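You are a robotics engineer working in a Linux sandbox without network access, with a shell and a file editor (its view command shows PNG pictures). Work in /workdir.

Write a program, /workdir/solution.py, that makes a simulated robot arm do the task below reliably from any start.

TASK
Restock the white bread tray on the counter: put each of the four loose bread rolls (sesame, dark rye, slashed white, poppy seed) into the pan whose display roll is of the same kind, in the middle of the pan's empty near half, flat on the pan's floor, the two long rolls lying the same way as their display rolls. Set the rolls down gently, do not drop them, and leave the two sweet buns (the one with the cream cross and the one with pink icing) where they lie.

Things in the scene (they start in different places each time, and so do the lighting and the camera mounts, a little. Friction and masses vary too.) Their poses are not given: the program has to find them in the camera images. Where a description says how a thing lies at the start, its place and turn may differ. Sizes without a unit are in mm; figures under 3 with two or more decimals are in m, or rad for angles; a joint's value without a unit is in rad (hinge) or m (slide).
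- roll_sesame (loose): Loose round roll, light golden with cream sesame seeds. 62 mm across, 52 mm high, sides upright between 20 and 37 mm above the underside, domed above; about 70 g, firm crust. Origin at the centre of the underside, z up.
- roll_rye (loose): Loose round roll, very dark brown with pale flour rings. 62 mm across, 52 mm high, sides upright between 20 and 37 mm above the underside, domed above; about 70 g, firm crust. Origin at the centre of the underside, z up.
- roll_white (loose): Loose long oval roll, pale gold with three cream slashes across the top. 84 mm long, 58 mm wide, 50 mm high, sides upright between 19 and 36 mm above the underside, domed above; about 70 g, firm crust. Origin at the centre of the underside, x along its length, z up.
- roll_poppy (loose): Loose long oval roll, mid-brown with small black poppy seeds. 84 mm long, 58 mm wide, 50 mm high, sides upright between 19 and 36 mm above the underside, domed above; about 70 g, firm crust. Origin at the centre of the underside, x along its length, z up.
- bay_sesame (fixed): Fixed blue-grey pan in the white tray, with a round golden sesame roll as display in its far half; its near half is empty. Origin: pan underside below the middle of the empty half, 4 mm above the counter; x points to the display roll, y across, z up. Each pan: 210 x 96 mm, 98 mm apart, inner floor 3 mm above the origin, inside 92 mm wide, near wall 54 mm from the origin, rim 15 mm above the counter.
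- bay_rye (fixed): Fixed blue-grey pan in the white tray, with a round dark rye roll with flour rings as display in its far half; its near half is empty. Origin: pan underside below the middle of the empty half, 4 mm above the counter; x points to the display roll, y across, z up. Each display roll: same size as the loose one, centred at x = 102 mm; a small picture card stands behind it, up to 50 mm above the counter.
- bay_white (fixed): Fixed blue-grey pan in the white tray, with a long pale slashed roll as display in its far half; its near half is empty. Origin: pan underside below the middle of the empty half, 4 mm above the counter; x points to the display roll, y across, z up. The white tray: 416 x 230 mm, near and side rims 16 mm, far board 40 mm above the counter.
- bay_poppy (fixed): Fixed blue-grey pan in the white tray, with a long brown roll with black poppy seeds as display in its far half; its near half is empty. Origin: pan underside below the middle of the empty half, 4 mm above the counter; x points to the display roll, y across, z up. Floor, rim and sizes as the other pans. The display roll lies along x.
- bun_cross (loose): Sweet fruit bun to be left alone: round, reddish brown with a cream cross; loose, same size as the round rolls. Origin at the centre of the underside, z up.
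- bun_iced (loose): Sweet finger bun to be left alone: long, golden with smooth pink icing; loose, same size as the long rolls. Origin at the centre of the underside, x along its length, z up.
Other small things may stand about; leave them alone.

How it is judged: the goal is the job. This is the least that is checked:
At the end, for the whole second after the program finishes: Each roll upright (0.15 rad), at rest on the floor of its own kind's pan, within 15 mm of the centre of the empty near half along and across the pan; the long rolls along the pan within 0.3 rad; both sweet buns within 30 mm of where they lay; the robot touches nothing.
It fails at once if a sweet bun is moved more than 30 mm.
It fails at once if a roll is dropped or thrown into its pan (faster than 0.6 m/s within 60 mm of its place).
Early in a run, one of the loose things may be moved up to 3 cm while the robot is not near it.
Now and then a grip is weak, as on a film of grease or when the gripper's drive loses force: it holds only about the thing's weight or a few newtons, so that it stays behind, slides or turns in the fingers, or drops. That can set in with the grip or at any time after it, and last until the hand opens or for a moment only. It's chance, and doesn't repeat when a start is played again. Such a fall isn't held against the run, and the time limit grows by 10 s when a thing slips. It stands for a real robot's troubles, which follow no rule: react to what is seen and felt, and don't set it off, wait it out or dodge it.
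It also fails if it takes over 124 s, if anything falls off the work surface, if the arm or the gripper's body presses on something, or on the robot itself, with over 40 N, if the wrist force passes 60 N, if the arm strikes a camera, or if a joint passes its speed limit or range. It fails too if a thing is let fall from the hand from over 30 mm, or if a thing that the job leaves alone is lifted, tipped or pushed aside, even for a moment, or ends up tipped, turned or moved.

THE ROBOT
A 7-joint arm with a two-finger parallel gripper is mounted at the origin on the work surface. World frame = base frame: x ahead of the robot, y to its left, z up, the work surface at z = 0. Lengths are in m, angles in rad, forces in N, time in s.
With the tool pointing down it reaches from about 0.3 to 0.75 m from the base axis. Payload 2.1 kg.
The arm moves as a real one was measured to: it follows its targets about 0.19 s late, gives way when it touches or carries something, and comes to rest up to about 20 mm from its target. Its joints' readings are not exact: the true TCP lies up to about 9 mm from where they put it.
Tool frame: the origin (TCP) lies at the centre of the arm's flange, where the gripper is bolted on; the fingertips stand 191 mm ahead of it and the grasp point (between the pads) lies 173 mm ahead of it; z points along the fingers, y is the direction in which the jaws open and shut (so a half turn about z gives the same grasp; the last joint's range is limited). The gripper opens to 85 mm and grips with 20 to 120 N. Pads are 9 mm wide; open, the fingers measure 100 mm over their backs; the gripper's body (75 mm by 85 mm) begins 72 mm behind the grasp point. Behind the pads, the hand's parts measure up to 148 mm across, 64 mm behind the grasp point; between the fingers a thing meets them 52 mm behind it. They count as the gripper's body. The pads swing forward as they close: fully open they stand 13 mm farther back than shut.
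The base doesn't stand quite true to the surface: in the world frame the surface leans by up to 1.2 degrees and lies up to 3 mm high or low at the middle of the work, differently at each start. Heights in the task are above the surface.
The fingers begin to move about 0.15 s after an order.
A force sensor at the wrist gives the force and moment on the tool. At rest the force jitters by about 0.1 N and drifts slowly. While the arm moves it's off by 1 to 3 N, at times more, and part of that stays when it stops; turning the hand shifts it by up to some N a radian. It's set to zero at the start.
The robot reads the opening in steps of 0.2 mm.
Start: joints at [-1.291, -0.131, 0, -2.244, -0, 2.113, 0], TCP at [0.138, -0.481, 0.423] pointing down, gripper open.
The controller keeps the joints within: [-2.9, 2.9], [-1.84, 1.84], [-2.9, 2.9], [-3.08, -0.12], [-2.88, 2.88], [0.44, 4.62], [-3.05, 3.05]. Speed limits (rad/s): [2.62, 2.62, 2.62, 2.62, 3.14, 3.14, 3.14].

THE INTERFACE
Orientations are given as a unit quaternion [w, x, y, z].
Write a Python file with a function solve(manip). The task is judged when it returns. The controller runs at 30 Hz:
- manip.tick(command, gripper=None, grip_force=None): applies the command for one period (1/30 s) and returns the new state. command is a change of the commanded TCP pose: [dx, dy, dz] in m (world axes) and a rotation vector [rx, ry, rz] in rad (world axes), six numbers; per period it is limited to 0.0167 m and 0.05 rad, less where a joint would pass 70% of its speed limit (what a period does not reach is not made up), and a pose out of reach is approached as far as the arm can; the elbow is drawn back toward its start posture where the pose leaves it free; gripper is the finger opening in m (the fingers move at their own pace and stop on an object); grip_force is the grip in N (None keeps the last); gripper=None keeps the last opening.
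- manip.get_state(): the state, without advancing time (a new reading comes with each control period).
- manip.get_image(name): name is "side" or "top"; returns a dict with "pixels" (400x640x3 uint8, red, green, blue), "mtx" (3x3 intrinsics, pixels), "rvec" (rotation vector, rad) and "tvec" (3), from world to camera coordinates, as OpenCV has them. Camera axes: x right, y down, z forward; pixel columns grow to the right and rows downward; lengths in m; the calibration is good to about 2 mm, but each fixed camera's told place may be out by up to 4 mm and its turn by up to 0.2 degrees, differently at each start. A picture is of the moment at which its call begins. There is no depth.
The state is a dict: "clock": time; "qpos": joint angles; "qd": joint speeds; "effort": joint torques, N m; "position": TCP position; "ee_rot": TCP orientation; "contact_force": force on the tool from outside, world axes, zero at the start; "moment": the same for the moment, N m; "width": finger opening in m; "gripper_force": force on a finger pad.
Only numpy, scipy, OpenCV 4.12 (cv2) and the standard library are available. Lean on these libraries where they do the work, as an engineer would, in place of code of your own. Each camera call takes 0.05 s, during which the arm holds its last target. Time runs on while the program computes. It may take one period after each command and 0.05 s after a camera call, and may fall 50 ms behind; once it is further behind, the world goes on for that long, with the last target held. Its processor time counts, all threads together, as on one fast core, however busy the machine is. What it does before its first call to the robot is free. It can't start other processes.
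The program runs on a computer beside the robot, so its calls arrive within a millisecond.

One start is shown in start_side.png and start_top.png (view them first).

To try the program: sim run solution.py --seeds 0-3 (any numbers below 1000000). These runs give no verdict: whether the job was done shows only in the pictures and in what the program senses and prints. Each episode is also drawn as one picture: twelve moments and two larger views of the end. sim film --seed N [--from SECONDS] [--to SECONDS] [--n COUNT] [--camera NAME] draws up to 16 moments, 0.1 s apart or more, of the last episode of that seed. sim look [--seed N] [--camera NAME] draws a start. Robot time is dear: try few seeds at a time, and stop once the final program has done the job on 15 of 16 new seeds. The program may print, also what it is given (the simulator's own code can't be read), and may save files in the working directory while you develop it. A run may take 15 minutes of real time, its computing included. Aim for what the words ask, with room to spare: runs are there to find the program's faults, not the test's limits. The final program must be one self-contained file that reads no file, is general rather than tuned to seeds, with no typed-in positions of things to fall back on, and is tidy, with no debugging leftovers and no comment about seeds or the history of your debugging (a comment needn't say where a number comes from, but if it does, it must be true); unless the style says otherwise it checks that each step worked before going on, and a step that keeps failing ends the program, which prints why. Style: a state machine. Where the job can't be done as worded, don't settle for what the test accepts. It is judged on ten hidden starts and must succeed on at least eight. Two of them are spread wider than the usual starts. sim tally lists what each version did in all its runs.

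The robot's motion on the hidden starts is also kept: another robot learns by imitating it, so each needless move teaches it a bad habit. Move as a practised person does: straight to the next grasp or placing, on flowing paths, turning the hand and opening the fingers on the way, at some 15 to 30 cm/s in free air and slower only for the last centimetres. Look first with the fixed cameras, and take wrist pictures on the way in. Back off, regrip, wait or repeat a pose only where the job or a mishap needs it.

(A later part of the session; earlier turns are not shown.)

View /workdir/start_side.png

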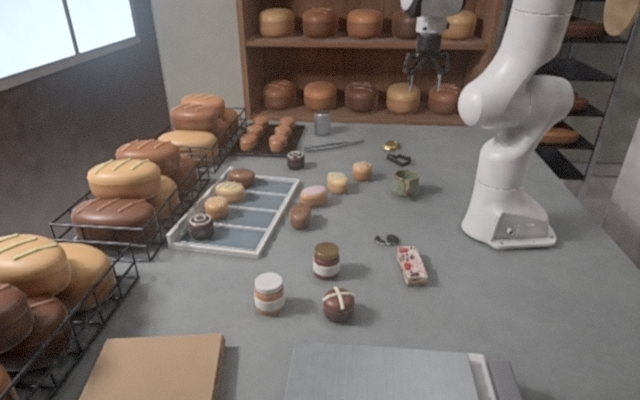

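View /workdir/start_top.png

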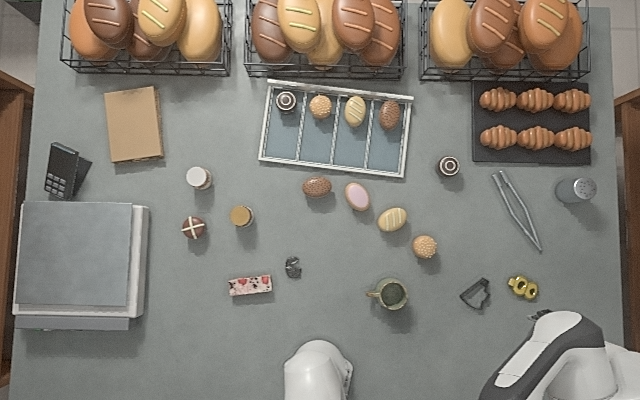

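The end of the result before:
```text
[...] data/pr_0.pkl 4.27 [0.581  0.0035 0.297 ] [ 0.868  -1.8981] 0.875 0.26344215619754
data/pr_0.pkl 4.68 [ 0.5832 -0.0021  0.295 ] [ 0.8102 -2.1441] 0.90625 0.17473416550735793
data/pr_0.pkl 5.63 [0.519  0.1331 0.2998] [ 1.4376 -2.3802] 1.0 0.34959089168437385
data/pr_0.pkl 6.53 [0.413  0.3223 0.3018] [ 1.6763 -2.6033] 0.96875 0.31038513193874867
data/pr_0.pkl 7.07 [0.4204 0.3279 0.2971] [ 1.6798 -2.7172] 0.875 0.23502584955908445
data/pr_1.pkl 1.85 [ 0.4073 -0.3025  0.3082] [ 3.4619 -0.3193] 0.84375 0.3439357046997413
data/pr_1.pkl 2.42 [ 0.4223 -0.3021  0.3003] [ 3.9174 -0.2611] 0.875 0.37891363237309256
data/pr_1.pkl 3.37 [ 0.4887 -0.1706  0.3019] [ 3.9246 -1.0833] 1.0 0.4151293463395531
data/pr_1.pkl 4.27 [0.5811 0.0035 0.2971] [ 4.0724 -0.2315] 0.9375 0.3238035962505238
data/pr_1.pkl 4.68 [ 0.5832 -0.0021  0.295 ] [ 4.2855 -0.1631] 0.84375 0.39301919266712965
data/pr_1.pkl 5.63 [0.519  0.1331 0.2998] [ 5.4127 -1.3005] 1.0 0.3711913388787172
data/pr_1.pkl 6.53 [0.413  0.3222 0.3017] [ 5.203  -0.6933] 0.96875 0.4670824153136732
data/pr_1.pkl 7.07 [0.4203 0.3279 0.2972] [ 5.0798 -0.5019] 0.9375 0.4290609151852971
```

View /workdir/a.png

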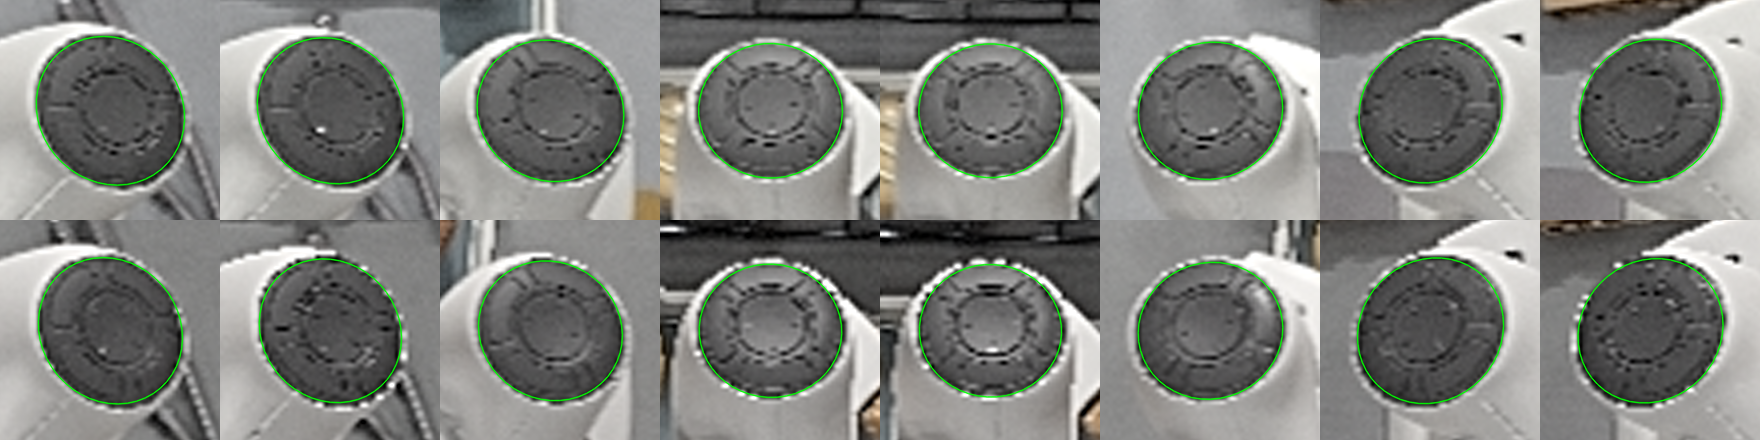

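```bash
cd /workdir; cat > solution.py <<'E'
"""Restock the bread tray: put each loose roll into the pan that displays its kind.

The top camera finds the rolls, and the pans from their display rolls. The side camera
gives the lean of the counter. The dark cap on the wrist, seen from above on the way,
ties the arm's readings to the top camera. `Restocker` is the state machine.

Positions are x, y as the top camera sees them and z above the counter. A hand pose is
[x, y, z, yaw, pitch] of the grasp point.
"""
import itertools
from dataclasses import dataclass
from enum import Enum, auto

import cv2
import numpy as np
from scipy.spatial.transform import Rotation

cv2.setNumThreads(1)

# Breads: half length, half width, height; outline as (share of height, share of width).
ROUND, LONG = (0.031, 0.031, 0.052), (0.042, 0.029, 0.050)
PROFILE = [(0, .76), (.12, .9), (.38, 1), (.71, 1), (.84, .87), (.94, .58), (1, .15)]
SIZES = {"sesame": ROUND, "rye": ROUND, "white": LONG, "poppy": LONG, "cross": ROUND, "iced": LONG}
ROLLS = ("sesame", "rye", "white", "poppy")
# Look of a bread's top against the counter: warmth, yellowness, lightness, log grain, elongation.
LOOKS = {"sesame": (0.43, 0.05, 0.12, -3.3, 1.1), "white": (0.32, 0.11, 0.17, -3.1, 1.43),
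         "poppy": (0.45, -0.06, -0.2, -2.9, 1.46), "cross": (0.3, -0.05, -0.14, -1.8, 1.06),
         "iced": (0.1, -0.16, 0.27, -5.0, 1.5)}
LOOK_SPREAD = np.array([0.06, 0.025, 0.14, 0.35, 0.14])
RYE_RINGS = (0.012, 0.024)

# Tray, in the frame of a pan's empty half.
PAN_PITCH, PAN_FLOOR, DISPLAY_X = 0.098, 0.007, 0.102
TRAY_X, TRAY_HALF_WIDTH, TRAY_RIM, TRAY_BOARD = (-0.064, 0.166), 0.208, 0.016, 0.05
THING_HEIGHT = 0.08         # assumed for whatever is not a bread or the tray

# Robot.
DT, LAG = 1 / 30, 0.18
LINKS = [(0, .333, 0), (0, 0, -1), (0, .316, 1), (.0825, 0, 1), (-.0825, .384, -1), (0, 0, 1), (.088, .107, 1)]
GRASP_DEPTH, TIP_DROP = 0.173, 0.012
OPEN, GRIP_FORCE = 0.085, 30.0
JOINT_FRICTION = np.array([1.2, 0.7, 0.9, 1.7, 1.0, 0.6, 0.65])
JOINT_STIFFNESS = np.diag([40.0, 30, 50, 25, 35, 25, 10])
TOOL_STIFFNESS = np.diag([750.0, 750, 750, 15, 15, 15])

# Motion.
GRASP_HEIGHT, HEADROOM = 0.028, 0.016
TRAVEL_SPEED, LIFT_SPEED, INSERT_SPEED, TOUCH_SPEED, TURN_SPEED = 0.26, 0.2, 0.09, 0.03, 1.2
PLACE_TOLERANCE, ANGLE_TOLERANCE = 0.01, 0.2
MAX_TRIES, TIME_LIMIT = 5, 118.0

# Plan view of the counter: rows along x, columns along y.
CELL, GRID_ORIGIN, GRID_SIZE = 0.0025, np.array([0.1, -0.7]), (300, 560)


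class JobFailed(Exception):
    """The job cannot go on; the message says why."""


# ---------------------------------------------------------------- geometry

def turn(yaw):
    c, s = np.cos(yaw), np.sin(yaw)
    return np.array([[c, -s], [s, c]])


def half_turn(angle):
    """The angle, give or take half turns, that is nearest to zero."""
    return (angle + np.pi / 2) % np.pi - np.pi / 2


def distance(a, b):
    return np.linalg.norm(np.asarray(a)[..., :2] - np.asarray(b)[..., :2], axis=-1)


def shorten(vector, limit):
    return vector * min(1.0, limit / (np.linalg.norm(vector) + 1e-12))


def circle(n):
    angles = np.linspace(0, 2 * np.pi, n, endpoint=False)
    return np.c_[np.cos(angles), np.sin(angles)]


def disc(radius, step):
    n = int(radius / step)
    xy = step * np.mgrid[-n:n + 1, -n:n + 1].reshape(2, -1).T
    return xy[np.hypot(*xy.T) <= radius]


def at_height(xy, z):
    return np.concatenate([xy, np.full((*xy.shape[:-1], 1), z)], -1)


def to_cell(xy):
    return ((xy - GRID_ORIGIN) / CELL)[..., ::-1]


def sample(image, pixels):
    uv = np.asarray(pixels, np.float32)
    return cv2.remap(image, uv.reshape(-1, uv.shape[-2], 2), None, cv2.INTER_LINEAR,
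                     borderMode=cv2.BORDER_REPLICATE).reshape(uv.shape[:-1])


def paint(grid, outline, value):
    cv2.fillConvexPoly(grid, np.rint(to_cell(outline)).astype(np.int32), value)


def link_frames(joints):
    frames = [np.eye(4)]
    for (a, d, twist), q in zip(LINKS, joints):
        c, s, flat = np.cos(q), np.sin(q), 1 - abs(twist)
        frames.append(frames[-1] @ [[c, -s, 0, a], [s * flat, c * flat, -twist, -d * twist],
                                    [s * twist, c * twist, flat, d * flat], [0, 0, 0, 1]])
    return np.array(frames[1:])


def attitude(pose):
    return Rotation.from_euler("xyz", [np.pi, pose[4], pose[3]])


RING, NORMALS = circle(48), circle(32)
MESHES = {size: np.vstack([at_height(circle(32) * size[:2] * width, height * size[2]) for height, width in PROFILE])
          for size in (ROUND, LONG)}
# Rim of the wrist cap in the frame of link 6.
CAP = np.c_[0.087 + 0.032 * RING[:, 0], 0.072 - 0.003 * RING[:, 0], 0.032 * RING[:, 1], np.ones(len(RING))]


# ---------------------------------------------------------------- seeing

@dataclass
class Bread:
    kind: str
    xy: np.ndarray
    yaw: float = 0.0
    doubt: float = 0.0
    seen: float = 0.0

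    @property
    def size(self):
        return SIZES[self.kind]

    def outline(self, margin=0.0):
        return self.xy + (RING * (np.array(self.size[:2]) + margin)) @ turn(self.yaw).T


def bread_mesh(size, x, y, yaw, z=0.0):
    mesh = MESHES[size]
    return np.c_[mesh[:, :2] @ turn(yaw).T + (x, y), mesh[:, 2] + z]


class View:
    """One picture, as log-colour maps relative to the counter, with its projection."""

    def __init__(self, manip, name, counter):
        state = manip.get_state()
        shot = manip.get_image(name)
        self.time, self.joints = state["clock"], state["qpos"]
        rot = cv2.Rodrigues(np.asarray(shot["rvec"], float))[0]
        self.eye = -rot.T @ np.ravel(shot["tvec"])
        self.camera = shot["mtx"] @ np.c_[rot, np.ravel(shot["tvec"])]
        self.set_counter(counter)
        r, g, b = cv2.split(cv2.log(cv2.GaussianBlur(shot["pixels"].astype(np.float32), (3, 3), 0.5) + 10))
        self.hidden = self.arm_mask(r.shape)
        spots = self.project(np.mgrid[0.25:0.65:20j, -0.5:0.5:40j, 0:0:1j].reshape(3, -1).T)
        spots = spots[sample(self.hidden, spots) == 0]
        self.warm, self.yellow, self.light = (m - np.median(sample(m, spots))
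                                              for m in (r - b, 2 * g - r - b, (r + g + b) / 3))
        self.grain = np.abs(self.light - cv2.GaussianBlur(self.light, (0, 0), 1.2))

    def set_counter(self, counter):
        """Take the counter to lie at z = counter . (x, y, 1)."""
        self.matrix = self.camera + np.outer(self.camera[:, 2], np.insert(counter, 2, 0))

    def project(self, points):
        p = points @ self.matrix[:, :3].T + self.matrix[:, 3]
        return p[..., :2] / p[..., 2:]

    def read(self, image, xy, z):
        return sample(image, self.project(at_height(xy, z)))

    def plan(self, image, z):
        """The image redrawn on the plan grid, for things at height z."""
        grid = np.array([[0, CELL, GRID_ORIGIN[0]], [CELL, 0, GRID_ORIGIN[1]], [0, 0, z], [0, 0, 1]])
        return cv2.warpPerspective(image, self.matrix @ grid, GRID_SIZE[::-1],
                                   flags=cv2.INTER_LINEAR | cv2.WARP_INVERSE_MAP)

    def arm_mask(self, shape):
        """The pixels that the arm may cover, from a chain of balls around its links."""
        frames = link_frames(self.joints)
        balls = [(0, (0, 0, -0.3), 0.12), (0, (0, 0, 0), 0.125), (2, (0, 0, -0.1), 0.075), (3, (0, 0, 0), 0.11),
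                 (4, (0, 0, -0.24), 0.062), (4, (0, 0.07, -0.1), 0.05), (4, (0, 0.065, 0), 0.062),
                 (5, (0, 0, 0), 0.055), (5, (0.088, 0.05, 0), 0.048), (6, (0, 0, -0.02), 0.07),
                 (6, (0, 0, 0.1), 0.07), (6, (0, 0, 0.18), 0.045)]
        across = np.linalg.svd(self.camera[2:, :3])[2][1:]
        rims = [self.project((frames[link] @ (*centre, 1))[:3] + radius * NORMALS @ across)
                for link, centre, radius in balls]
        mask = np.zeros(shape, np.uint8)
        for pair in zip(rims, rims[1:]):
            cv2.fillConvexPoly(mask, cv2.convexHull(np.vstack(pair).astype(np.int32)), 255)
        return mask

    def shows(self, bread):
        return np.mean(self.read(self.hidden, bread.outline(), 0.03) > 0) < 0.1

    def fit_outline(self, image, shape, guess, spans=(3.0, 2.0), contrast=0.05):
        """Fit the outline of the convex points shape(x) to where the image falls off.

        Returns x and the share of the outline that lies on an edge. The outline may swell
        evenly, because colour bleeds past the edges of things.
        """
        x = np.array(guess, float)
        for span in spans:
            pixels = self.project(shape(x))
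            rim = np.argmax(pixels @ NORMALS.T, axis=0)
            slope = np.stack([np.sum((self.project(shape(x + 1e-4 * d)[rim]) - pixels[rim]) * NORMALS, 1) / 1e-4
                              for d in np.eye(len(x))] + [np.ones(len(rim))], 1)
            steps = np.arange(-span - 1, span + 1.01, 0.25)
            cuts = sample(image, pixels[rim, None] + steps[:, None] * NORMALS[:, None])
            fall = cuts[:, :-8] - cuts[:, 8:]
            crest = np.maximum(fall - 0.7 * fall.max(1, keepdims=True), 0) + 1e-9
            offset = crest @ steps[4:-4] / crest.sum(1)
            found = fall.max(1) > contrast
            miss = offset / span
            for _ in range(3):
                weighted = slope.T * (found / (1 + (miss / 0.7) ** 2))
                step = np.linalg.solve(weighted @ slope + np.eye(len(x) + 1), weighted @ offset)
                miss = offset - slope @ step
            x += step[:-1]
        return x, np.mean(found & (np.abs(miss) < 0.8))


KERNEL_RADIUS = CELL * np.hypot(*np.mgrid[-21:22, -21:22])
BLOB_WINDOW, TOP_WINDOW = disc(0.05, 0.003), disc(0.019, 0.002)


def peaks(score, floor):
    """Places and values of the local maxima of a plan-grid score."""
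    rows, cols = np.nonzero((score >= cv2.dilate(score, np.ones((17, 17), np.uint8))) & (score > floor))
    return zip(GRID_ORIGIN + CELL * np.c_[rows, cols], score[rows, cols])


def find_rye(view):
    """Rye rolls, by their two flour rings."""
    def rings(radius):
        return sum(np.exp(-((radius - r) / 0.003) ** 2) for r in RYE_RINGS).astype(np.float32)

    match = cv2.matchTemplate(view.plan(view.light, 0.05), rings(KERNEL_RADIUS[10:-10, 10:-10]), cv2.TM_CCOEFF_NORMED)
    face, nudges = disc(0.028, 0.002), disc(0.0025, 0.0005)
    pattern = rings(np.hypot(*face.T))
    pattern = (pattern - pattern.mean()) / pattern.std()
    for xy, _ in peaks(np.pad(match, 11), 0.42):
        light = view.read(view.light, xy + nudges[:, None] + face, 0.05)
        fit = light @ pattern / len(face) / light.std(1)
        if fit.max() > 0.55 and light.std() > 0.1:
            yield Bread("rye", xy + nudges[fit.argmax()], doubt=8 * (1 - fit.max()), seen=view.time)


def find_crusts(view):
    """The other breads: warm blobs, named by their look and fitted by their outline."""
    crust = np.clip(view.warm / 0.3, 0, 1)
    inner, outer = KERNEL_RADIUS < 0.031, (KERNEL_RADIUS > 0.044) & (KERNEL_RADIUS < 0.052)
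    score = cv2.filter2D(view.plan(crust, 0.027), -1, inner / inner.sum() - outer / outer.sum())
    for xy, _ in peaks(cv2.GaussianBlur(score, (0, 0), 3), 0.22):
        for _ in range(2):
            blob = xy + BLOB_WINDOW[view.read(crust, xy + BLOB_WINDOW, 0.027) > 0.4]
            xy = blob.mean(0) if len(blob) else xy
        if len(blob) < 100:
            continue
        spread, axes = np.linalg.eigh(np.cov(blob.T))
        warm, yellow, light, grain = (view.read(m, xy + TOP_WINDOW, 0.047).mean()
                                      for m in (view.warm, view.yellow, view.light, view.grain))
        look = np.array([warm, yellow, light, np.log(grain + 1e-6), np.sqrt(spread[1] / spread[0])])
        doubt, kind = min((np.linalg.norm((look - usual) / LOOK_SPREAD), kind) for kind, usual in LOOKS.items())
        if doubt < 5:
            pose, fit = view.fit_outline(view.warm, lambda x: bread_mesh(SIZES[kind], *x),
                                         [*xy, np.arctan2(axes[1, 1], axes[0, 1])])
            if fit > 0.6:
                yield Bread(kind, pose[:2], pose[2], doubt + 4 * (1 - fit), view.time)


def find_breads(view):
    return [*find_rye(view), *find_crusts(view)]


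def find_things(view):
    """Plan-grid mask of all that is neither bare counter nor shadow."""
    warm, yellow, light, grain = (view.plan(m, 0.035) for m in (view.warm, view.yellow, view.light, view.grain))
    coarse = np.clip(128 + 100 * light[::4, ::4], 0, 255).astype(np.uint8)
    light = light - (cv2.resize(cv2.medianBlur(coarse, 21), GRID_SIZE[::-1]) - 128.0) / 100
    mask = ((warm > 0.14) | (np.abs(yellow) > 0.12) | (light > 0.17) | (light < -0.8) | (grain > 0.16)).astype(np.uint8)
    mask = cv2.morphologyEx(mask, cv2.MORPH_CLOSE, np.ones((5, 5), np.uint8))
    return cv2.morphologyEx(mask, cv2.MORPH_OPEN, np.ones((3, 3), np.uint8))


def measure_counter(top, side, breads):
    """The counter's plane, from the heights at which both cameras agree on the breads."""
    places, heights = [], []
    for bread in breads:
        if bread.kind in ("sesame", "white", "poppy"):
            ray = (bread.xy - top.eye[:2]) / (0.027 - top.eye[2])
            (_, z), fit = side.fit_outline(
                side.warm, lambda x: bread_mesh(bread.size, *(bread.xy + ray * x[1] + (x[0], 0)), bread.yaw, x[1]),
                [0, 0], spans=(6.0, 3.0, 2.0))
            if fit > 0.6:
                places.append(bread.xy)
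                heights.append(z)
    if len(places) < 2:
        return np.zeros(3)
    # Unknowns: two slopes, the height mid-work, and the cameras' shared height error.
    middle = np.mean([bread.xy for bread in breads], 0)
    design = np.c_[np.array(places) - middle, np.ones((len(places), 2))]
    miss = np.zeros(len(places))
    for _ in range(4):
        weighted = design.T / (0.002 ** 2 + miss ** 2)
        fit = np.linalg.solve(weighted @ design + np.diag(np.array([0.012, 0.012, 0.002, 0.004]) ** -2), weighted @ heights)
        miss = heights - design @ fit
    return np.r_[fit[:2], fit[2] - fit[:2] @ middle]


class Tray:
    """The pans, located by the row of four display rolls."""

    def __init__(self, view, breads):
        slots = PAN_PITCH * (np.arange(4) - 1.5)
        rows = []
        for row in itertools.product(*([b for b in breads if b.kind == kind] for kind in ROLLS)):
            row = sorted(row, key=lambda b: b.xy[1])
            xy = np.array([b.xy for b in row])
            across = slots @ xy
            yaw = np.arctan2(-across[0], across[1])
            miss = distance(xy, xy.mean(0) + np.outer(slots, turn(yaw)[:, 1])).max()
            middle = xy.mean(0) - DISPLAY_X * turn(yaw)[:, 0]
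            pans = middle + np.outer(slots, turn(yaw)[:, 1])
            if miss < 0.008 and np.median(view.read(view.warm, pans, PAN_FLOOR)) < -0.04:
                rows.append((miss, yaw, middle, pans, row))
        if not rows:
            raise LookupError("the row of display rolls")
        _, self.yaw, self.middle, pans, self.displays = min(rows, key=lambda r: r[0])
        self.pans = {b.kind: pan for b, pan in zip(self.displays, pans)}

    def outline(self, near, far, margin=0.0):
        x, y = (near - margin, far + margin), TRAY_HALF_WIDTH + margin
        return self.middle + np.array([(x[0], -y), (x[1], -y), (x[1], y), (x[0], y)]) @ turn(self.yaw).T

    def holds(self, roll):
        """Whether the roll lies as it should in its own pan."""
        miss = (roll.xy - self.pans[roll.kind]) @ turn(self.yaw)
        straight = roll.size is ROUND or abs(half_turn(roll.yaw - self.yaw)) < ANGLE_TOLERANCE
        return straight and np.abs(miss).max() < PLACE_TOLERANCE


class Scene:
    """What is known of the counter: the tray, the loose breads and other things."""

    def __init__(self, top, side):
        self.counter = measure_counter(top, side, find_breads(top))
        top.set_counter(self.counter)
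        breads = find_breads(top)
        self.tray = Tray(top, breads)
        self.breads = {}
        self.things = np.zeros(GRID_SIZE, np.uint8)
        self.update(top, breads)
        missing = [kind for kind in ROLLS if kind not in self.breads]
        if missing:
            raise LookupError("the loose " + " and ".join(missing) + " roll")

    def update(self, view, breads, held=None):
        loose = [b for b in breads if b.kind != held and view.shows(b) and np.hypot(*b.xy) < 0.78
                 and all(distance(b.xy, display.xy) > 0.03 for display in self.tray.displays)]
        for kind in {b.kind for b in loose}:
            known = self.breads.get(kind)
            self.breads[kind] = min((b for b in loose if b.kind == kind),
                                    key=lambda b: b.doubt + (10 * distance(b.xy, known.xy) if known else 0))
        things = find_things(view)
        paint(things, self.tray.outline(*TRAY_X, 0.012), 0)
        for bread in self.breads.values():
            paint(things, bread.outline(0.012), 0)
        clear = cv2.dilate(view.plan(view.hidden, 0.035), np.ones((15, 15), np.uint8)) == 0
        self.things[clear] = things[clear]

    def heights(self, without=None):
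        """Plan grid of the height of everything but the named roll."""
        grid = self.things * np.float32(THING_HEIGHT)
        paint(grid, self.tray.outline(*TRAY_X), TRAY_RIM)
        paint(grid, self.tray.outline(TRAY_X[1] - 0.015, TRAY_X[1]), TRAY_BOARD)
        for bread in [*self.tray.displays, *(b for b in self.breads.values() if b.kind != without)]:
            paint(grid, bread.outline(), bread.size[2] + PAN_FLOOR)
        return grid


class HandEye:
    """Kalman estimate of the joints' offsets and of the top camera's shift and turn."""

    def __init__(self, eye):
        self.eye = eye
        self.errors = np.zeros(13)
        self.cov = np.diag(np.repeat([0.003, 0.0025, 0.002], [7, 3, 3]) ** 2)

    def apparent(self, joints, link, points, errors):
        """Where the top camera takes points on a link to be."""
        p = (points @ link_frames(joints + errors[:7])[link].T)[..., :3]
        return p + errors[7:10] + np.cross(errors[10:], p - self.eye)

    def update(self, view):
        def cap_pixel(errors, shift=(0, 0)):
            p = view.camera @ np.r_[self.apparent(view.joints, 5, CAP.mean(0), errors) + (*shift, 0), 1]
            return p[:2] / p[2]

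        rim = self.apparent(view.joints, 5, CAP, self.errors)
        rim[:, 2] -= at_height(rim[:, :2], 1.0) @ view.counter
        shift, fit = view.fit_outline(-view.light, lambda x: rim + (*x, 0), [0, 0], (7.0, 3.0, 2.0), 0.15)
        if fit < 0.7:
            return
        expected = cap_pixel(self.errors)
        slope = np.stack([(cap_pixel(self.errors + 1e-5 * d) - expected) / 1e-5 for d in np.eye(13)], 1)
        gain = self.cov @ slope.T @ np.linalg.inv(slope @ self.cov @ slope.T + 0.6 ** 2 * np.eye(2))
        self.errors = self.errors + gain @ (cap_pixel(self.errors, shift) - expected)
        self.cov = self.cov - gain @ slope @ self.cov


# ---------------------------------------------------------------- moving

class Stroke:
    """A straight change of hand pose with smooth run-up and run-out. Strokes add up."""

    def __init__(self, delta, speed, start, ramp=0.45):
        self.delta, self.start = np.asarray(delta, float), start
        self.cruise = max(np.linalg.norm(self.delta[:3]) / speed, np.abs(self.delta[3:]).max() / TURN_SPEED, 0.02)
        self.ramp = min(ramp, np.sqrt(ramp * self.cruise))
        self.cruise = max(self.cruise, self.ramp)

    @property
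    def end(self):
        return self.start + self.cruise + self.ramp

    def at(self, time):
        def run_up(t):
            u = np.clip(t, 0, self.ramp)
            return (u - self.ramp / np.pi * np.sin(np.pi * u / self.ramp)) / 2 + np.maximum(t - self.ramp, 0)

        t = np.minimum(time, self.end) - self.start
        return np.multiply.outer((run_up(t) - run_up(t - self.cruise)) / self.cruise, self.delta)


def upward(dz):
    return np.array([0, 0, dz, 0, 0])


class Arm:
    """Makes the grasp point follow the sum of the planned strokes."""

    def __init__(self, manip, hand_eye, counter):
        self.manip, self.hand_eye, self.counter = manip, hand_eye, counter
        self.errors = hand_eye.errors
        self.opening = OPEN
        self.sense(manip.get_state())
        self.origin, self.strokes = np.r_[self.point, self.rot.as_euler("xyz")[2], 0], []
        self.sent_tcp, self.sent_rot = self.point - self.rot.apply([0, 0, GRASP_DEPTH]), self.rot
        self.miss, self.trim, self.feedback = np.zeros((3, 6))

    def sense(self, state):
        self.now, self.joints, self.force = state["clock"], state["qpos"], state["contact_force"]
        self.width, self.grip = state["width"], state["gripper_force"]
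        self.errors = self.errors + 0.15 * (self.hand_eye.errors - self.errors)
        self.rot = Rotation.from_quat(state["ee_rot"], scalar_first=True)
        self.point = self.hand_eye.apparent(self.joints, 6, np.array([0, 0, GRASP_DEPTH, 1]), self.errors)
        self.point[2] -= self.counter @ (*self.point[:2], 1)

    def planned(self, time):
        return self.origin + sum(stroke.at(time) for stroke in self.strokes)

    @property
    def goal(self):
        return self.planned(np.inf)

    @property
    def time_left(self):
        return max((stroke.end for stroke in self.strokes), default=-np.inf) - self.now

    def move(self, delta, speed, delay=0.0, ramp=0.45):
        self.strokes.append(Stroke(delta, speed, self.now + delay, ramp))

    def halt(self, height=None):
        """Drop the rest of the plan; with a height, stay at that height."""
        self.origin, self.strokes = self.planned(self.now), []
        if height is not None:
            self.origin[2] = height

    def friction_lead(self, time):
        """How far the target has to lead for the joints to overcome their friction."""
        a, b = self.planned(time), self.planned(time + 2 * DT)
        twist = np.r_[b[:3] - a[:3], (attitude(b) * attitude(a).inv()).as_rotvec()] / (2 * DT)
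        frames = link_frames(self.joints)
        axes, origins = frames[:, :3, 2], frames[:, :3, 3]
        flange, grasp = (np.c_[np.cross(axes, origins[-1] + depth * axes[-1] - origins), axes].T
                         for depth in (0, GRASP_DEPTH))
        torque = JOINT_FRICTION * np.tanh(np.linalg.pinv(grasp) @ twist / 0.02)
        return grasp @ np.linalg.solve(JOINT_STIFFNESS + flange.T @ TOOL_STIFFNESS @ flange, torque)

    def tick(self):
        time = self.manip.get_state()["clock"] + DT
        pose, lead = self.planned(time), self.feedback + self.friction_lead(time - LAG / 2)
        rot = Rotation.from_rotvec(lead[3:]) * attitude(pose)
        step = shorten(pose[:3] + lead[:3] - rot.apply([0, 0, GRASP_DEPTH]) - self.sent_tcp, 0.0166)
        twist = shorten((rot * self.sent_rot.inv()).as_rotvec(), 0.0499)
        self.sent_tcp, self.sent_rot = self.sent_tcp + step, Rotation.from_rotvec(twist) * self.sent_rot
        before = self.now
        self.sense(self.manip.tick(np.r_[step, twist], self.opening, GRIP_FORCE))

        due = self.planned(self.now - LAG)
        miss = np.r_[due[:3] - self.point, (attitude(due) * self.rot.inv()).as_rotvec()]
        limit = np.repeat([0.03, 0.08], 3)
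        self.trim = np.clip(self.trim + 2.5 * DT * miss, -limit, limit)
        self.feedback = self.trim + 0.5 * miss + 0.04 * (miss - self.miss) / (self.now - before)
        self.miss = miss
        while self.strokes and self.strokes[0].end < self.now - 1:
            self.origin = self.origin + self.strokes.pop(0).delta

    def travel(self, goal, heights, drop):
        """Plan one arc to the goal that keeps `drop` below the grasp point above all things.

        The arc ends above the goal if things there stand in the way.
        """
        start, goal = self.goal, np.array(goal, float)
        line = np.linspace(start[:2], goal[:2], 60)
        floor = sample(heights, to_cell(line[:, None] + disc(0.055, 0.006))).max(1) + drop + HEADROOM
        goal[2] = max(goal[2], floor[-1])
        top = max(floor.max(), start[2], goal[2])
        rise = Stroke(upward(top - start[2]), LIFT_SPEED, self.now)
        cross = Stroke((goal - start) * (1, 1, 0, 1, 1), TRAVEL_SPEED, self.now)
        sink = Stroke(upward(goal[2] - top), LIFT_SPEED, self.now)
        length = distance(start, goal) + 1e-9

        def clear(*strokes):
            times = np.arange(self.now, max(stroke.end for stroke in strokes), DT)
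            path = start + sum(stroke.at(times) for stroke in strokes)
            gone = distance(path, start)
            return np.all((path[:, 2] > np.interp(gone / length, np.linspace(0, 1, len(floor)), floor) - 0.002)
                          | (gone < 0.002))

        while cross.start < rise.end and not clear(rise, cross):
            cross.start += DT
        sink.start = max(cross.end - (sink.end - sink.start), self.now)
        while sink.start < cross.end and not clear(rise, cross, sink):
            sink.start += DT
        self.strokes += [rise, cross, sink]


# ---------------------------------------------------------------- the job

class State(Enum):
    SURVEY = auto()
    CHOOSE = auto()
    APPROACH = auto()
    DESCEND = auto()
    GRIP = auto()
    CARRY = auto()
    SET_DOWN = auto()
    RELEASE = auto()
    RECOVER = auto()
    INSPECT = auto()
    DONE = auto()


class Restocker:
    """The state machine. Each state is a method that checks its step and returns the next state."""

    def __init__(self, manip):
        self.manip = manip
        self.scene = self.hand_eye = self.arm = None
        self.kind = None            # the roll being worked on
        self.holding = False
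        self.held_width = self.place_yaw = self.looked = 0.0
        self.tries = dict.fromkeys(ROLLS, 0)

    def run(self):
        state = State.SURVEY
        while state is not State.DONE:
            state = getattr(self, state.name.lower())()

    # Helpers.

    @property
    def roll(self):
        return self.scene.breads[self.kind]

    def tick(self):
        self.arm.tick()
        if self.arm.now > TIME_LIMIT:
            raise JobFailed("out of time")

    def look(self):
        """Take a top picture and digest it between control periods."""
        view = View(self.manip, "top", self.scene.counter)
        self.looked = view.time
        self.hand_eye.update(view)
        self.tick()
        breads = find_breads(view)
        self.tick()
        self.scene.update(view, breads, self.kind if self.holding else None)
        self.tick()

    def mishap(self, what):
        print(f"{self.arm.now:.1f} s, {self.kind} roll: {what}")
        return State.RECOVER

    def slipped(self):
        return abs(self.arm.width - self.held_width) > 0.004

    def finger_room(self, roll, yaws):
        """For each yaw, the gap between the open fingers and the things around the roll."""
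        free = (self.scene.heights(without=roll.kind) <= TRAY_RIM + 0.001).astype(np.uint8)
        gaps = cv2.distanceTransform(free, cv2.DIST_L2, 5) * CELL
        backs = np.array([(x, y) for x in (-0.01, 0.01) for y in (-0.055, -0.045, 0.045, 0.055)])
        return sample(gaps, to_cell(np.array([roll.xy + backs @ turn(yaw).T for yaw in yaws]))).min(1)

    def plan_yaws(self, roll):
        """Hand yaws for taking and placing: room for the fingers first, then the least turning."""
        tray, now = self.scene.tray, self.arm.goal[3]
        halves = np.pi * np.arange(-2, 3)
        takes = half_turn(roll.yaw) + halves if roll.size is LONG else now + np.arange(-3.1, 3.15, 0.1)
        takes = takes[np.abs(takes - np.arctan2(roll.xy[1], roll.xy[0])) < 2.3]
        places = tray.yaw + half_turn(takes - tray.yaw) * (roll.size is ROUND) + np.pi * np.rint((takes - tray.yaw) / np.pi)
        places = np.where(np.abs(places) > 2.3, places - np.pi * np.sign(places), places)
        cost = (np.abs(takes - now) + np.abs(places - takes) + 0.6 * np.abs(places - tray.yaw)
                + 0.3 * (takes - np.arctan2(roll.xy[1], roll.xy[0])) ** 2
                + 150 * np.maximum(0.025 - self.finger_room(roll, takes), 0))
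        return takes[cost.argmin()], places[cost.argmin()]

    def step_aside(self, spot):
        """Plan a move to where the arm leaves the spot in the top camera's sight."""
        reach, bearing = np.hypot(*spot), np.arctan2(spot[1], spot[0])
        if reach < 0.52:
            bearing += (0.3 if bearing > -0.15 else -0.3) / reach
        xy = np.clip(reach - 0.22, 0.34, 0.4) * turn(bearing)[:, 0]
        yaw = np.clip(self.arm.goal[3], bearing - 2, bearing + 2)
        self.arm.travel([*xy, 0.13, yaw, 0], self.scene.heights(), TIP_DROP)

    def settle(self):
        while self.arm.time_left > -LAG:
            self.tick()

    # States.

    def survey(self):
        """Find the tray and the rolls while the arm is still out of the way."""
        for _ in range(MAX_TRIES):
            side, top = (View(self.manip, name, np.zeros(3)) for name in ("side", "top"))
            try:
                self.scene = Scene(top, side)
            except LookupError as error:
                missing = error
                continue
            self.hand_eye = HandEye(top.eye)
            self.arm = Arm(self.manip, self.hand_eye, self.scene.counter)
            return State.CHOOSE
        raise JobFailed(f"could not find {missing}")

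    def choose(self):
        """Pick the roll that starts the shortest round, preferring one seen lately."""
        breads, tray = self.scene.breads, self.scene.tray
        waiting = [kind for kind in ROLLS if not tray.holds(breads[kind])]
        if not waiting:
            return State.INSPECT

        def cost(order):
            starts = [self.arm.goal, *(tray.pans[kind] for kind in order)]
            unseen = np.clip(self.looked - breads[order[0]].seen, 0, 3)
            return sum(distance(start, breads[kind].xy) for start, kind in zip(starts, order)) + 0.1 * unseen

        self.kind = min(itertools.permutations(waiting), key=cost)[0]
        self.tries[self.kind] += 1
        if self.tries[self.kind] > MAX_TRIES:
            raise JobFailed(f"the {self.kind} roll is still not in its place after {MAX_TRIES} tries")
        return State.APPROACH

    def approach(self):
        """Go to just above the roll, watching on the way whether it has been moved."""
        arm, aim = self.arm, self.roll
        yaw, self.place_yaw = self.plan_yaws(aim)
        arm.opening = OPEN
        arm.travel([*aim.xy, 0, yaw, 0], self.scene.heights(), TIP_DROP)
        while arm.time_left > 0.2 or (distance(arm.miss, (0, 0)) > 0.004 and arm.time_left > -1.5):
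            if arm.time_left > 0.5 and arm.now - self.looked > 0.45:
                self.look()
            else:
                self.tick()
            turned = aim.size is LONG and abs(half_turn(self.roll.yaw - aim.yaw)) > 0.12
            if turned or distance(self.roll.xy, aim.xy) > 0.003:
                aim = self.roll
                yaw, self.place_yaw = self.plan_yaws(aim)
                arm.move(np.r_[aim.xy, 0, yaw, 0] - arm.goal * (1, 1, 0, 1, 0), TRAVEL_SPEED)
        if distance(arm.miss, (0, 0)) > 0.008:
            return self.mishap("the hand did not get above it")
        return State.DESCEND

    def descend(self):
        """Lower the open fingers around the roll; stop if they meet something."""
        arm = self.arm
        on_tray = cv2.pointPolygonTest(self.scene.tray.outline(*TRAY_X).astype(np.float32), tuple(self.roll.xy), False) > 0
        arm.move(upward(GRASP_HEIGHT + PAN_FLOOR * on_tray - arm.goal[2]), INSERT_SPEED, ramp=0.3)
        rest = arm.force
        while arm.time_left > 0:
            self.tick()
            if arm.force[2] - rest[2] > 7:
                arm.halt(arm.point[2] + 0.005)
                return self.mishap("the fingers met something on the way down")
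        return State.GRIP

    def grip(self):
        """Close the fingers and check that they hold the roll across its width."""
        arm = self.arm
        arm.opening, self.holding = 0.03, True
        began = arm.now
        self.look()
        while arm.now < began + 1.5:
            width = arm.width
            self.tick()
            if arm.grip > 1 and abs(arm.width - width) < 0.0005:
                break
        self.held_width = arm.width
        if abs(arm.width - 2 * self.roll.size[1]) > 0.006:
            return self.mishap(f"the fingers closed to {1000 * arm.width:.0f} mm")
        return State.CARRY

    def carry(self):
        """Take the roll to just above its pan, no higher than the things in between require."""
        arm = self.arm
        arm.travel([*self.scene.tray.pans[self.kind], 0, self.place_yaw, 0],
                   self.scene.heights(without=self.kind), GRASP_HEIGHT)
        while arm.time_left > 0.2:
            if arm.time_left > 0.5 and arm.now - self.looked > 0.9:
                self.look()
            else:
                self.tick()
            if self.slipped():
                arm.halt()
                return self.mishap("it slipped from the fingers")
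        return State.SET_DOWN

    def set_down(self):
        """Lower the roll, slowly at the end, until the pan is felt to carry it."""
        arm, floor = self.arm, GRASP_HEIGHT + PAN_FLOOR
        arm.move(upward(floor + 0.006 - arm.goal[2]), INSERT_SPEED, ramp=0.3)
        arm.move(upward(-0.02), TOUCH_SPEED, delay=arm.time_left - 0.25, ramp=0.2)
        forces = [arm.force[2]]
        while arm.time_left > -LAG:
            self.tick()
            forces.append(arm.force[2])
            if min(forces[-2:]) - np.median(forces) > 2.5 and arm.point[2] < floor + 0.025:
                arm.halt(arm.point[2])
                return State.RELEASE
            if self.slipped():
                arm.halt()
                return self.mishap("it slipped above the pan")
        return self.mishap("the pan was not felt")

    def release(self):
        """Open the fingers. The roll counts as placed until a picture says otherwise."""
        arm = self.arm
        arm.opening = OPEN
        began = arm.now
        self.look()
        while arm.width < self.held_width + 0.008:
            self.tick()
            if arm.now > began + 2:
                raise JobFailed("the fingers do not open")
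        self.scene.breads[self.kind] = Bread(self.kind, arm.point[:2], arm.goal[3], seen=-np.inf)
        self.holding = False
        return State.CHOOSE

    def recover(self):
        """Open the hand, clear the camera's sight and find the roll again."""
        arm = self.arm
        arm.opening, self.holding = OPEN, False
        for _ in range(10):
            self.tick()
        spot = arm.point[:2]
        self.scene.breads[self.kind] = Bread(self.kind, spot, arm.goal[3], seen=-np.inf)
        self.step_aside(spot)
        self.settle()
        self.look()
        if self.roll.seen < self.looked:
            raise JobFailed(f"lost sight of the {self.kind} roll")
        return State.CHOOSE

    def inspect(self):
        """Draw back and check every pan from above."""
        self.step_aside(self.arm.goal[:2])
        self.settle()
        self.look()
        for kind in ROLLS:
            if self.scene.breads[kind].seen < self.looked:
                raise JobFailed(f"lost sight of the {kind} roll")
            if not self.scene.tray.holds(self.scene.breads[kind]):
                return State.CHOOSE
        return State.DONE


def solve(manip):
    try:
        Restocker(manip).run()
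        print("All four rolls lie in their pans.")
    except JobFailed as error:
        print(f"Stopped: {error}.")
E
sed -i 's|        self.matrix = self.camera + np.outer|        self.counter = counter\n        self.matrix = self.camera + np.outer|' solution.py
cat > off.py <<'E'
import pickle,time,sys
from solution import *
np.set_printoptions(precision=1,suppress=True,linewidth=200)
Q0=np.array([-1.291,-.128,0,-2.245,0,2.113,0])
class M:
    def __init__(s,d,st=None): s.d=d;s.st=st or {'clock':0,'qpos':Q0}
    def get_state(s): return s.st
    def get_image(s,n): return s.d[n]
def draw(sh,v,sc):
    a=v.plan(sh['pixels'],.035)[:,:,::-1].copy();h=sc.heights()
    cv2.drawContours(a,cv2.findContours((h>.07).astype('u1'),cv2.RETR_LIST,1)[0],-1,(0,0,255))
    cv2.drawContours(a,cv2.findContours(v.plan(v.hidden,.035),cv2.RETR_LIST,1)[0],-1,(255,255,0))
    for b in [*sc.breads.values(),*sc.tray.displays]:
        cv2.polylines(a,[(to_cell(b.outline())*16).astype('i4')],True,(0,255,0),1,cv2.LINE_AA,4);cv2.putText(a,b.kind[:3],tuple(int(x) for x in to_cell(b.xy)+(-10,-16)),0,.4,(255,0,0))
    cv2.polylines(a,[(to_cell(sc.tray.outline(*TRAY_X))*16).astype('i4')],True,(255,0,255),1,cv2.LINE_AA,4)
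    return a[::-1,::-1] if 0 else a
if __name__=='__main__':
  O=[]
  for k in range(24):
    d=pickle.load(open(f'data/s{k}.pkl','rb'));m=M(d);t=time.process_time()
    side,top=(View(m,n,np.zeros(3)) for n in('side','top'))
    try: sc=Scene(top,side)
    except LookupError as e: print(k,'FAIL',e);continue
    dt=time.process_time()-t
    B=find_breads(top);xy=np.array([b.xy for b in sc.tray.displays]);ms=(xy-np.array([sc.tray.pans[b.kind] for b in sc.tray.displays]))@turn(sc.tray.yaw)-(DISPLAY_X,0)
    print(k,'%.2fs'%dt,np.degrees(sc.counter[:2]),'%.1f'%(1e3*sc.counter@(.5,0,1)),len(B),{b.kind[:3]:round(float(b.doubt),1) for b in sorted(sc.breads.values(),key=lambda b:b.kind)},np.array([b.doubt for b in sc.tray.displays]),np.abs(ms).max(0)*1e3,np.degrees([half_turn(b.yaw-sc.tray.yaw) for b in sc.tray.displays if b.size is LONG]),[(b.kind,b.xy.round(2).tolist(),round(b.doubt,1)) for b in B if all(distance(b.xy,c.xy)>.01 for c in [*sc.breads.values(),*sc.tray.displays])])
    O.append(draw(d['top'],top,sc))
  cv2.imwrite('a.png',np.vstack([np.hstack(O[3*r:3*r+3]) for r in range(4)]))
E
OMP_NUM_THREADS=1 python3 off.py
```

View /workdir/a.png

```text
0 0.60s [0.1 0.3] 1.1 14 {'cro': 1.6, 'ice': 2.6, 'pop': 1.4, 'rye': 1.0, 'ses': 1.2, 'whi': 1.2} [1.7 0.8 1.6 2.2] [1.8 1.2] [6.4 4.5] [('poppy', [0.65, -0.7], np.float64(5.4)), ('poppy', [0.65, -0.49], np.float64(5.0))]
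1 0.53s [ 0.1 -0.5] -0.2 17 {'cro': 2.5, 'pop': 2.6, 'rye': 1.0, 'ses': 1.9, 'whi': 2.0} [2.2 2.  1.1 2.3] [0.7 0.9] [-3.9  1.9] [('poppy', [0.64, -0.48], np.float64(4.8)), ('poppy', [0.64, -0.69], np.float64(5.0)), ('poppy', [0.64, -0.59], np.float64(4.6)), ('poppy', [0.75, -0.69], np.float64(4.9)), ('poppy', [0.75, -0.48], np.float64(4.9)), ('poppy', [0.75, -0.59], np.float64(4.9))]
2 0.55s [0.5 1. ] 1.1 17 {'cro': 0.9, 'ice': 4.2, 'pop': 1.1, 'rye': 0.9, 'ses': 0.9, 'whi': 2.0} [1.1 1.3 2.1 1.3] [1.4 1.5] [-2.1 -2.6] [('poppy', [0.66, -0.71], np.float64(5.0)), ('poppy', [0.66, -0.49], np.float64(5.6)), ('poppy', [0.76, -0.7], np.float64(5.0)), ('poppy', [0.77, -0.49], np.float64(5.4)), ('poppy', [0.77, -0.61], np.float64(5.8))]
3 0.51s [ 0.5 -0.6] 0.3 13 {'cro': 1.5, 'ice': 2.0, 'pop': 2.5, 'rye': 1.1, 'ses': 1.7, 'whi': 1.6} [1.7 2.  1.5 1.5] [2.2 0.6] [ 0.6 -0.7] [('poppy', [0.65, -0.49], np.float64(6.2))]
4 0.58s [-0.2  0.5] 1.4 16 {'cro': 1.2, 'ice': 1.2, 'pop': 1.2, 'rye': 1.1, 'ses': 0.7, 'whi': 1.4} [2.1 1.1 1.7 1.2] [1.3 0.5] [0.3 1.8] [('poppy', [0.64, -0.49], np.float64(5.8)), ('poppy', [0.76, -0.6], np.float64(6.3)), ('poppy', [0.75, -0.71], np.float64(5.9)), ('poppy', [0.88, -0.15], np.float64(6.5))]
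5 0.55s [0.5 1. ] 1.0 17 {'cro': 1.1, 'ice': 2.7, 'pop': 1.5, 'rye': 0.9, 'ses': 1.6, 'whi': 2.0} [1.6 1.8 2.1 2.4] [2.  1.3] [-4.3 -7. ] [('poppy', [0.64, -0.71], np.float64(4.9)), ('poppy', [0.64, -0.49], np.float64(4.7)), ('poppy', [0.75, -0.71], np.float64(4.4)), ('poppy', [0.76, -0.6], np.float64(4.7)), ('poppy', [0.88, -0.15], np.float64(6.1))]
6 0.48s [ 0.3 -0.1] -0.0 17 {'cro': 1.3, 'ice': 1.7, 'pop': 1.3, 'rye': 0.9, 'ses': 2.4, 'whi': 1.6} [1.4 1.9 0.8 2. ] [1.8 0.2] [5.5 1.4] [('poppy', [0.65, -0.7], np.float64(4.8)), ('poppy', [0.65, -0.49], np.float64(4.1)), ('poppy', [0.65, -0.6], np.float64(4.7)), ('poppy', [0.76, -0.7], np.float64(4.9)), ('poppy', [0.76, -0.62], np.float64(6.0))]
7 0.38s [0.6 0.2] 0.3 13 {'cro': 1.8, 'ice': 1.7, 'pop': 1.9, 'rye': 1.0, 'ses': 1.7, 'whi': 2.1} [2.  2.4 1.7 1.9] [2.7 0.9] [4.6 2.5] [('sesame', [0.65, -0.48], np.float64(5.7))]
8 0.47s [0.1 0. ] 0.8 15 {'cro': 1.3, 'ice': 1.1, 'pop': 1.6, 'rye': 1.1, 'ses': 1.1, 'whi': 1.1} [1.6 1.4 2.7 1.3] [1.8 0.8] [2.6 3.4] [('poppy', [0.65, -0.7], np.float64(6.1)), ('poppy', [0.65, -0.49], np.float64(5.7)), ('poppy', [0.76, -0.71], np.float64(6.2)), ('poppy', [0.89, 0.14], np.float64(5.6))]
9 0.49s [-0.1 -0.2] -1.2 16 {'cro': 0.9, 'ice': 2.8, 'pop': 1.2, 'rye': 1.0, 'ses': 1.2, 'whi': 0.7} [2.  1.8 1.1 1.2] [1.8 1.8] [ -7.4 -12.7] [('poppy', [0.65, -0.71], np.float64(4.9)), ('poppy', [0.65, -0.49], np.float64(4.5)), ('poppy', [0.76, -0.59], np.float64(4.7)), ('poppy', [0.77, -0.49], np.float64(4.4))]
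10 0.37s [0.3 0.5] -0.1 13 {'cro': 1.0, 'ice': 4.0, 'pop': 1.4, 'rye': 1.0, 'ses': 0.9, 'whi': 1.3} [1.6 1.  1.3 0.9] [0.9 0.5] [2.1 7.5] [('poppy', [0.65, -0.49], np.float64(5.1)), ('poppy', [0.88, -0.15], np.float64(5.8))]
11 0.36s [0.9 0.1] 0.4 15 {'cro': 1.9, 'ice': 2.4, 'pop': 1.3, 'rye': 0.9, 'ses': 1.7, 'whi': 1.8} [1.3 1.7 1.7 1.6] [3.  0.5] [-1.9 -5.8] [('poppy', [0.64, -0.7], np.float64(4.9)), ('poppy', [0.65, -0.49], np.float64(4.6)), ('poppy', [0.76, -0.7], np.float64(4.3)), ('poppy', [0.76, -0.49], np.float64(4.8))]
12 0.38s [ 0.9 -0.6] -2.2 18 {'cro': 1.5, 'ice': 2.5, 'pop': 1.9, 'rye': 2.0, 'ses': 1.0, 'whi': 2.0} [2.3 1.  1.5 1.7] [0.9 0.9] [-6.5 -2.2] [('poppy', [0.65, -0.71], np.float64(4.0)), ('poppy', [0.65, -0.49], np.float64(3.9)), ('poppy', [0.65, -0.6], np.float64(4.1)), ('poppy', [0.76, -0.71], np.float64(4.0)), ('poppy', [0.76, -0.49], np.float64(4.1)), ('poppy', [0.76, -0.6], np.float64(4.2))]
13 0.35s [ 0.1 -0. ] 0.5 17 {'cro': 1.0, 'ice': 0.9, 'pop': 1.0, 'rye': 1.1, 'ses': 1.5, 'whi': 2.1} [2.6 1.8 1.2 1.4] [1.2 1.7] [-3.2 -2.9] [('poppy', [0.65, -0.71], np.float64(4.4)), ('poppy', [0.65, -0.49], np.float64(4.5)), ('poppy', [0.76, -0.59], np.float64(4.5)), ('poppy', [0.76, -0.49], np.float64(4.6)), ('poppy', [0.76, -0.71], np.float64(3.8))]
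14 0.36s [-0.  -0.4] -0.1 16 {'cro': 0.9, 'ice': 4.9, 'pop': 0.5, 'rye': 1.3, 'ses': 1.0, 'whi': 1.0} [1.1 2.2 1.2 1.8] [1.7 2.2] [-7.1  0.9] [('poppy', [0.65, -0.71], np.float64(4.6)), ('poppy', [0.65, -0.6], np.float64(4.9)), ('poppy', [0.76, -0.71], np.float64(3.9)), ('poppy', [0.76, -0.59], np.float64(4.4))]
15 0.34s [-0.2 -0.6] -0.6 15 {'cro': 1.6, 'ice': 2.6, 'pop': 2.3, 'rye': 1.4, 'ses': 1.8, 'whi': 2.3} [2.8 2.9 2.  1.6] [1.8 0.9] [-0.2  0.9] [('poppy', [0.64, -0.7], np.float64(3.4)), ('poppy', [0.64, -0.49], np.float64(3.3)), ('poppy', [0.75, -0.7], np.float64(3.0)), ('poppy', [0.75, -0.49], np.float64(3.4))]
16 0.32s [ 0.5 -0.6] 0.8 14 {'cro': 2.6, 'ice': 2.8, 'pop': 1.9, 'rye': 1.1, 'ses': 2.2, 'whi': 1.6} [1.8 2.1 2.1 1.9] [1.2 1.3] [-2.2 -1. ] [('poppy', [0.64, -0.5], np.float64(3.5)), ('poppy', [0.64, -0.6], np.float64(3.9))]
17 0.39s [0.4 0.8] 3.1 15 {'cro': 1.4, 'ice': 1.4, 'pop': 0.9, 'rye': 1.1, 'ses': 1.1, 'whi': 1.4} [1.7 1.  2.5 2.8] [1.5 0.9] [ 2.1 -3. ] [('poppy', [0.64, -0.48], np.float64(4.2)), ('poppy', [0.64, -0.7], np.float64(5.6)), ('poppy', [0.75, -0.47], np.float64(5.3))]
18 0.44s [1.  0.4] -0.2 14 {'cro': 1.5, 'ice': 1.7, 'pop': 1.2, 'rye': 1.0, 'ses': 1.1, 'whi': 0.9} [2.1 1.9 1.5 1. ] [1.  1.3] [-6.  -5.4] [('poppy', [0.64, -0.6], np.float64(4.8)), ('poppy', [0.76, -0.7], np.float64(4.8))]
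19 0.35s [0.1 0.4] 2.0 19 {'cro': 1.8, 'ice': 1.8, 'pop': 0.8, 'rye': 1.1, 'ses': 1.6, 'whi': 0.7} [3.1 2.4 1.3 1.9] [0.8 0.7] [-2.5 -3. ] [('poppy', [0.65, -0.7], np.float64(6.0)), ('poppy', [0.65, -0.59], np.float64(5.3)), ('poppy', [0.65, -0.48], np.float64(5.2)), ('poppy', [0.76, -0.59], np.float64(5.2)), ('poppy', [0.76, -0.48], np.float64(5.4)), ('poppy', [0.76, -0.7], np.float64(5.7)), ('poppy', [0.88, -0.14], np.float64(5.9))]
20 FAIL the row of display rolls
21 0.50s [ 0.1 -0.5] -0.3 15 {'cro': 0.9, 'ice': 0.8, 'pop': 1.1, 'rye': 1.2, 'ses': 1.1, 'whi': 0.4} [2.2 1.1 1.5 1.7] [1.7 1.1] [ 4.1 -1.2] [('poppy', [0.65, -0.48], np.float64(4.9)), ('poppy', [0.65, -0.59], np.float64(5.3)), ('poppy', [0.76, -0.59], np.float64(4.5)), ('poppy', [0.76, -0.7], np.float64(5.2))]
22 0.55s [ 0.3 -0.7] -2.3 16 {'cro': 1.3, 'pop': 2.4, 'rye': 1.0, 'ses': 1.5, 'whi': 1.2} [1.6 2.1 1.6 1.9] [0.8 0.9] [3.1 5.6] [('poppy', [0.65, -0.7], np.float64(5.6)), ('poppy', [0.65, -0.49], np.float64(4.7)), ('poppy', [0.65, -0.6], np.float64(5.5)), ('poppy', [0.76, -0.49], np.float64(5.4)), ('poppy', [0.76, -0.7], np.float64(5.6))]
23 0.48s [ 0.9 -0.5] -0.9 16 {'cro': 1.5, 'ice': 3.6, 'pop': 1.2, 'rye': 1.2, 'ses': 0.4, 'whi': 0.8} [1.5 1.7 1.5 1.4] [2.7 1.9] [-1.4  0.9] [('poppy', [0.64, -0.71], np.float64(4.9)), ('poppy', [0.65, -0.5], np.float64(4.7)), ('poppy', [0.75, -0.71], np.float64(5.0)), ('poppy', [0.76, -0.49], np.float64(5.1))]
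```

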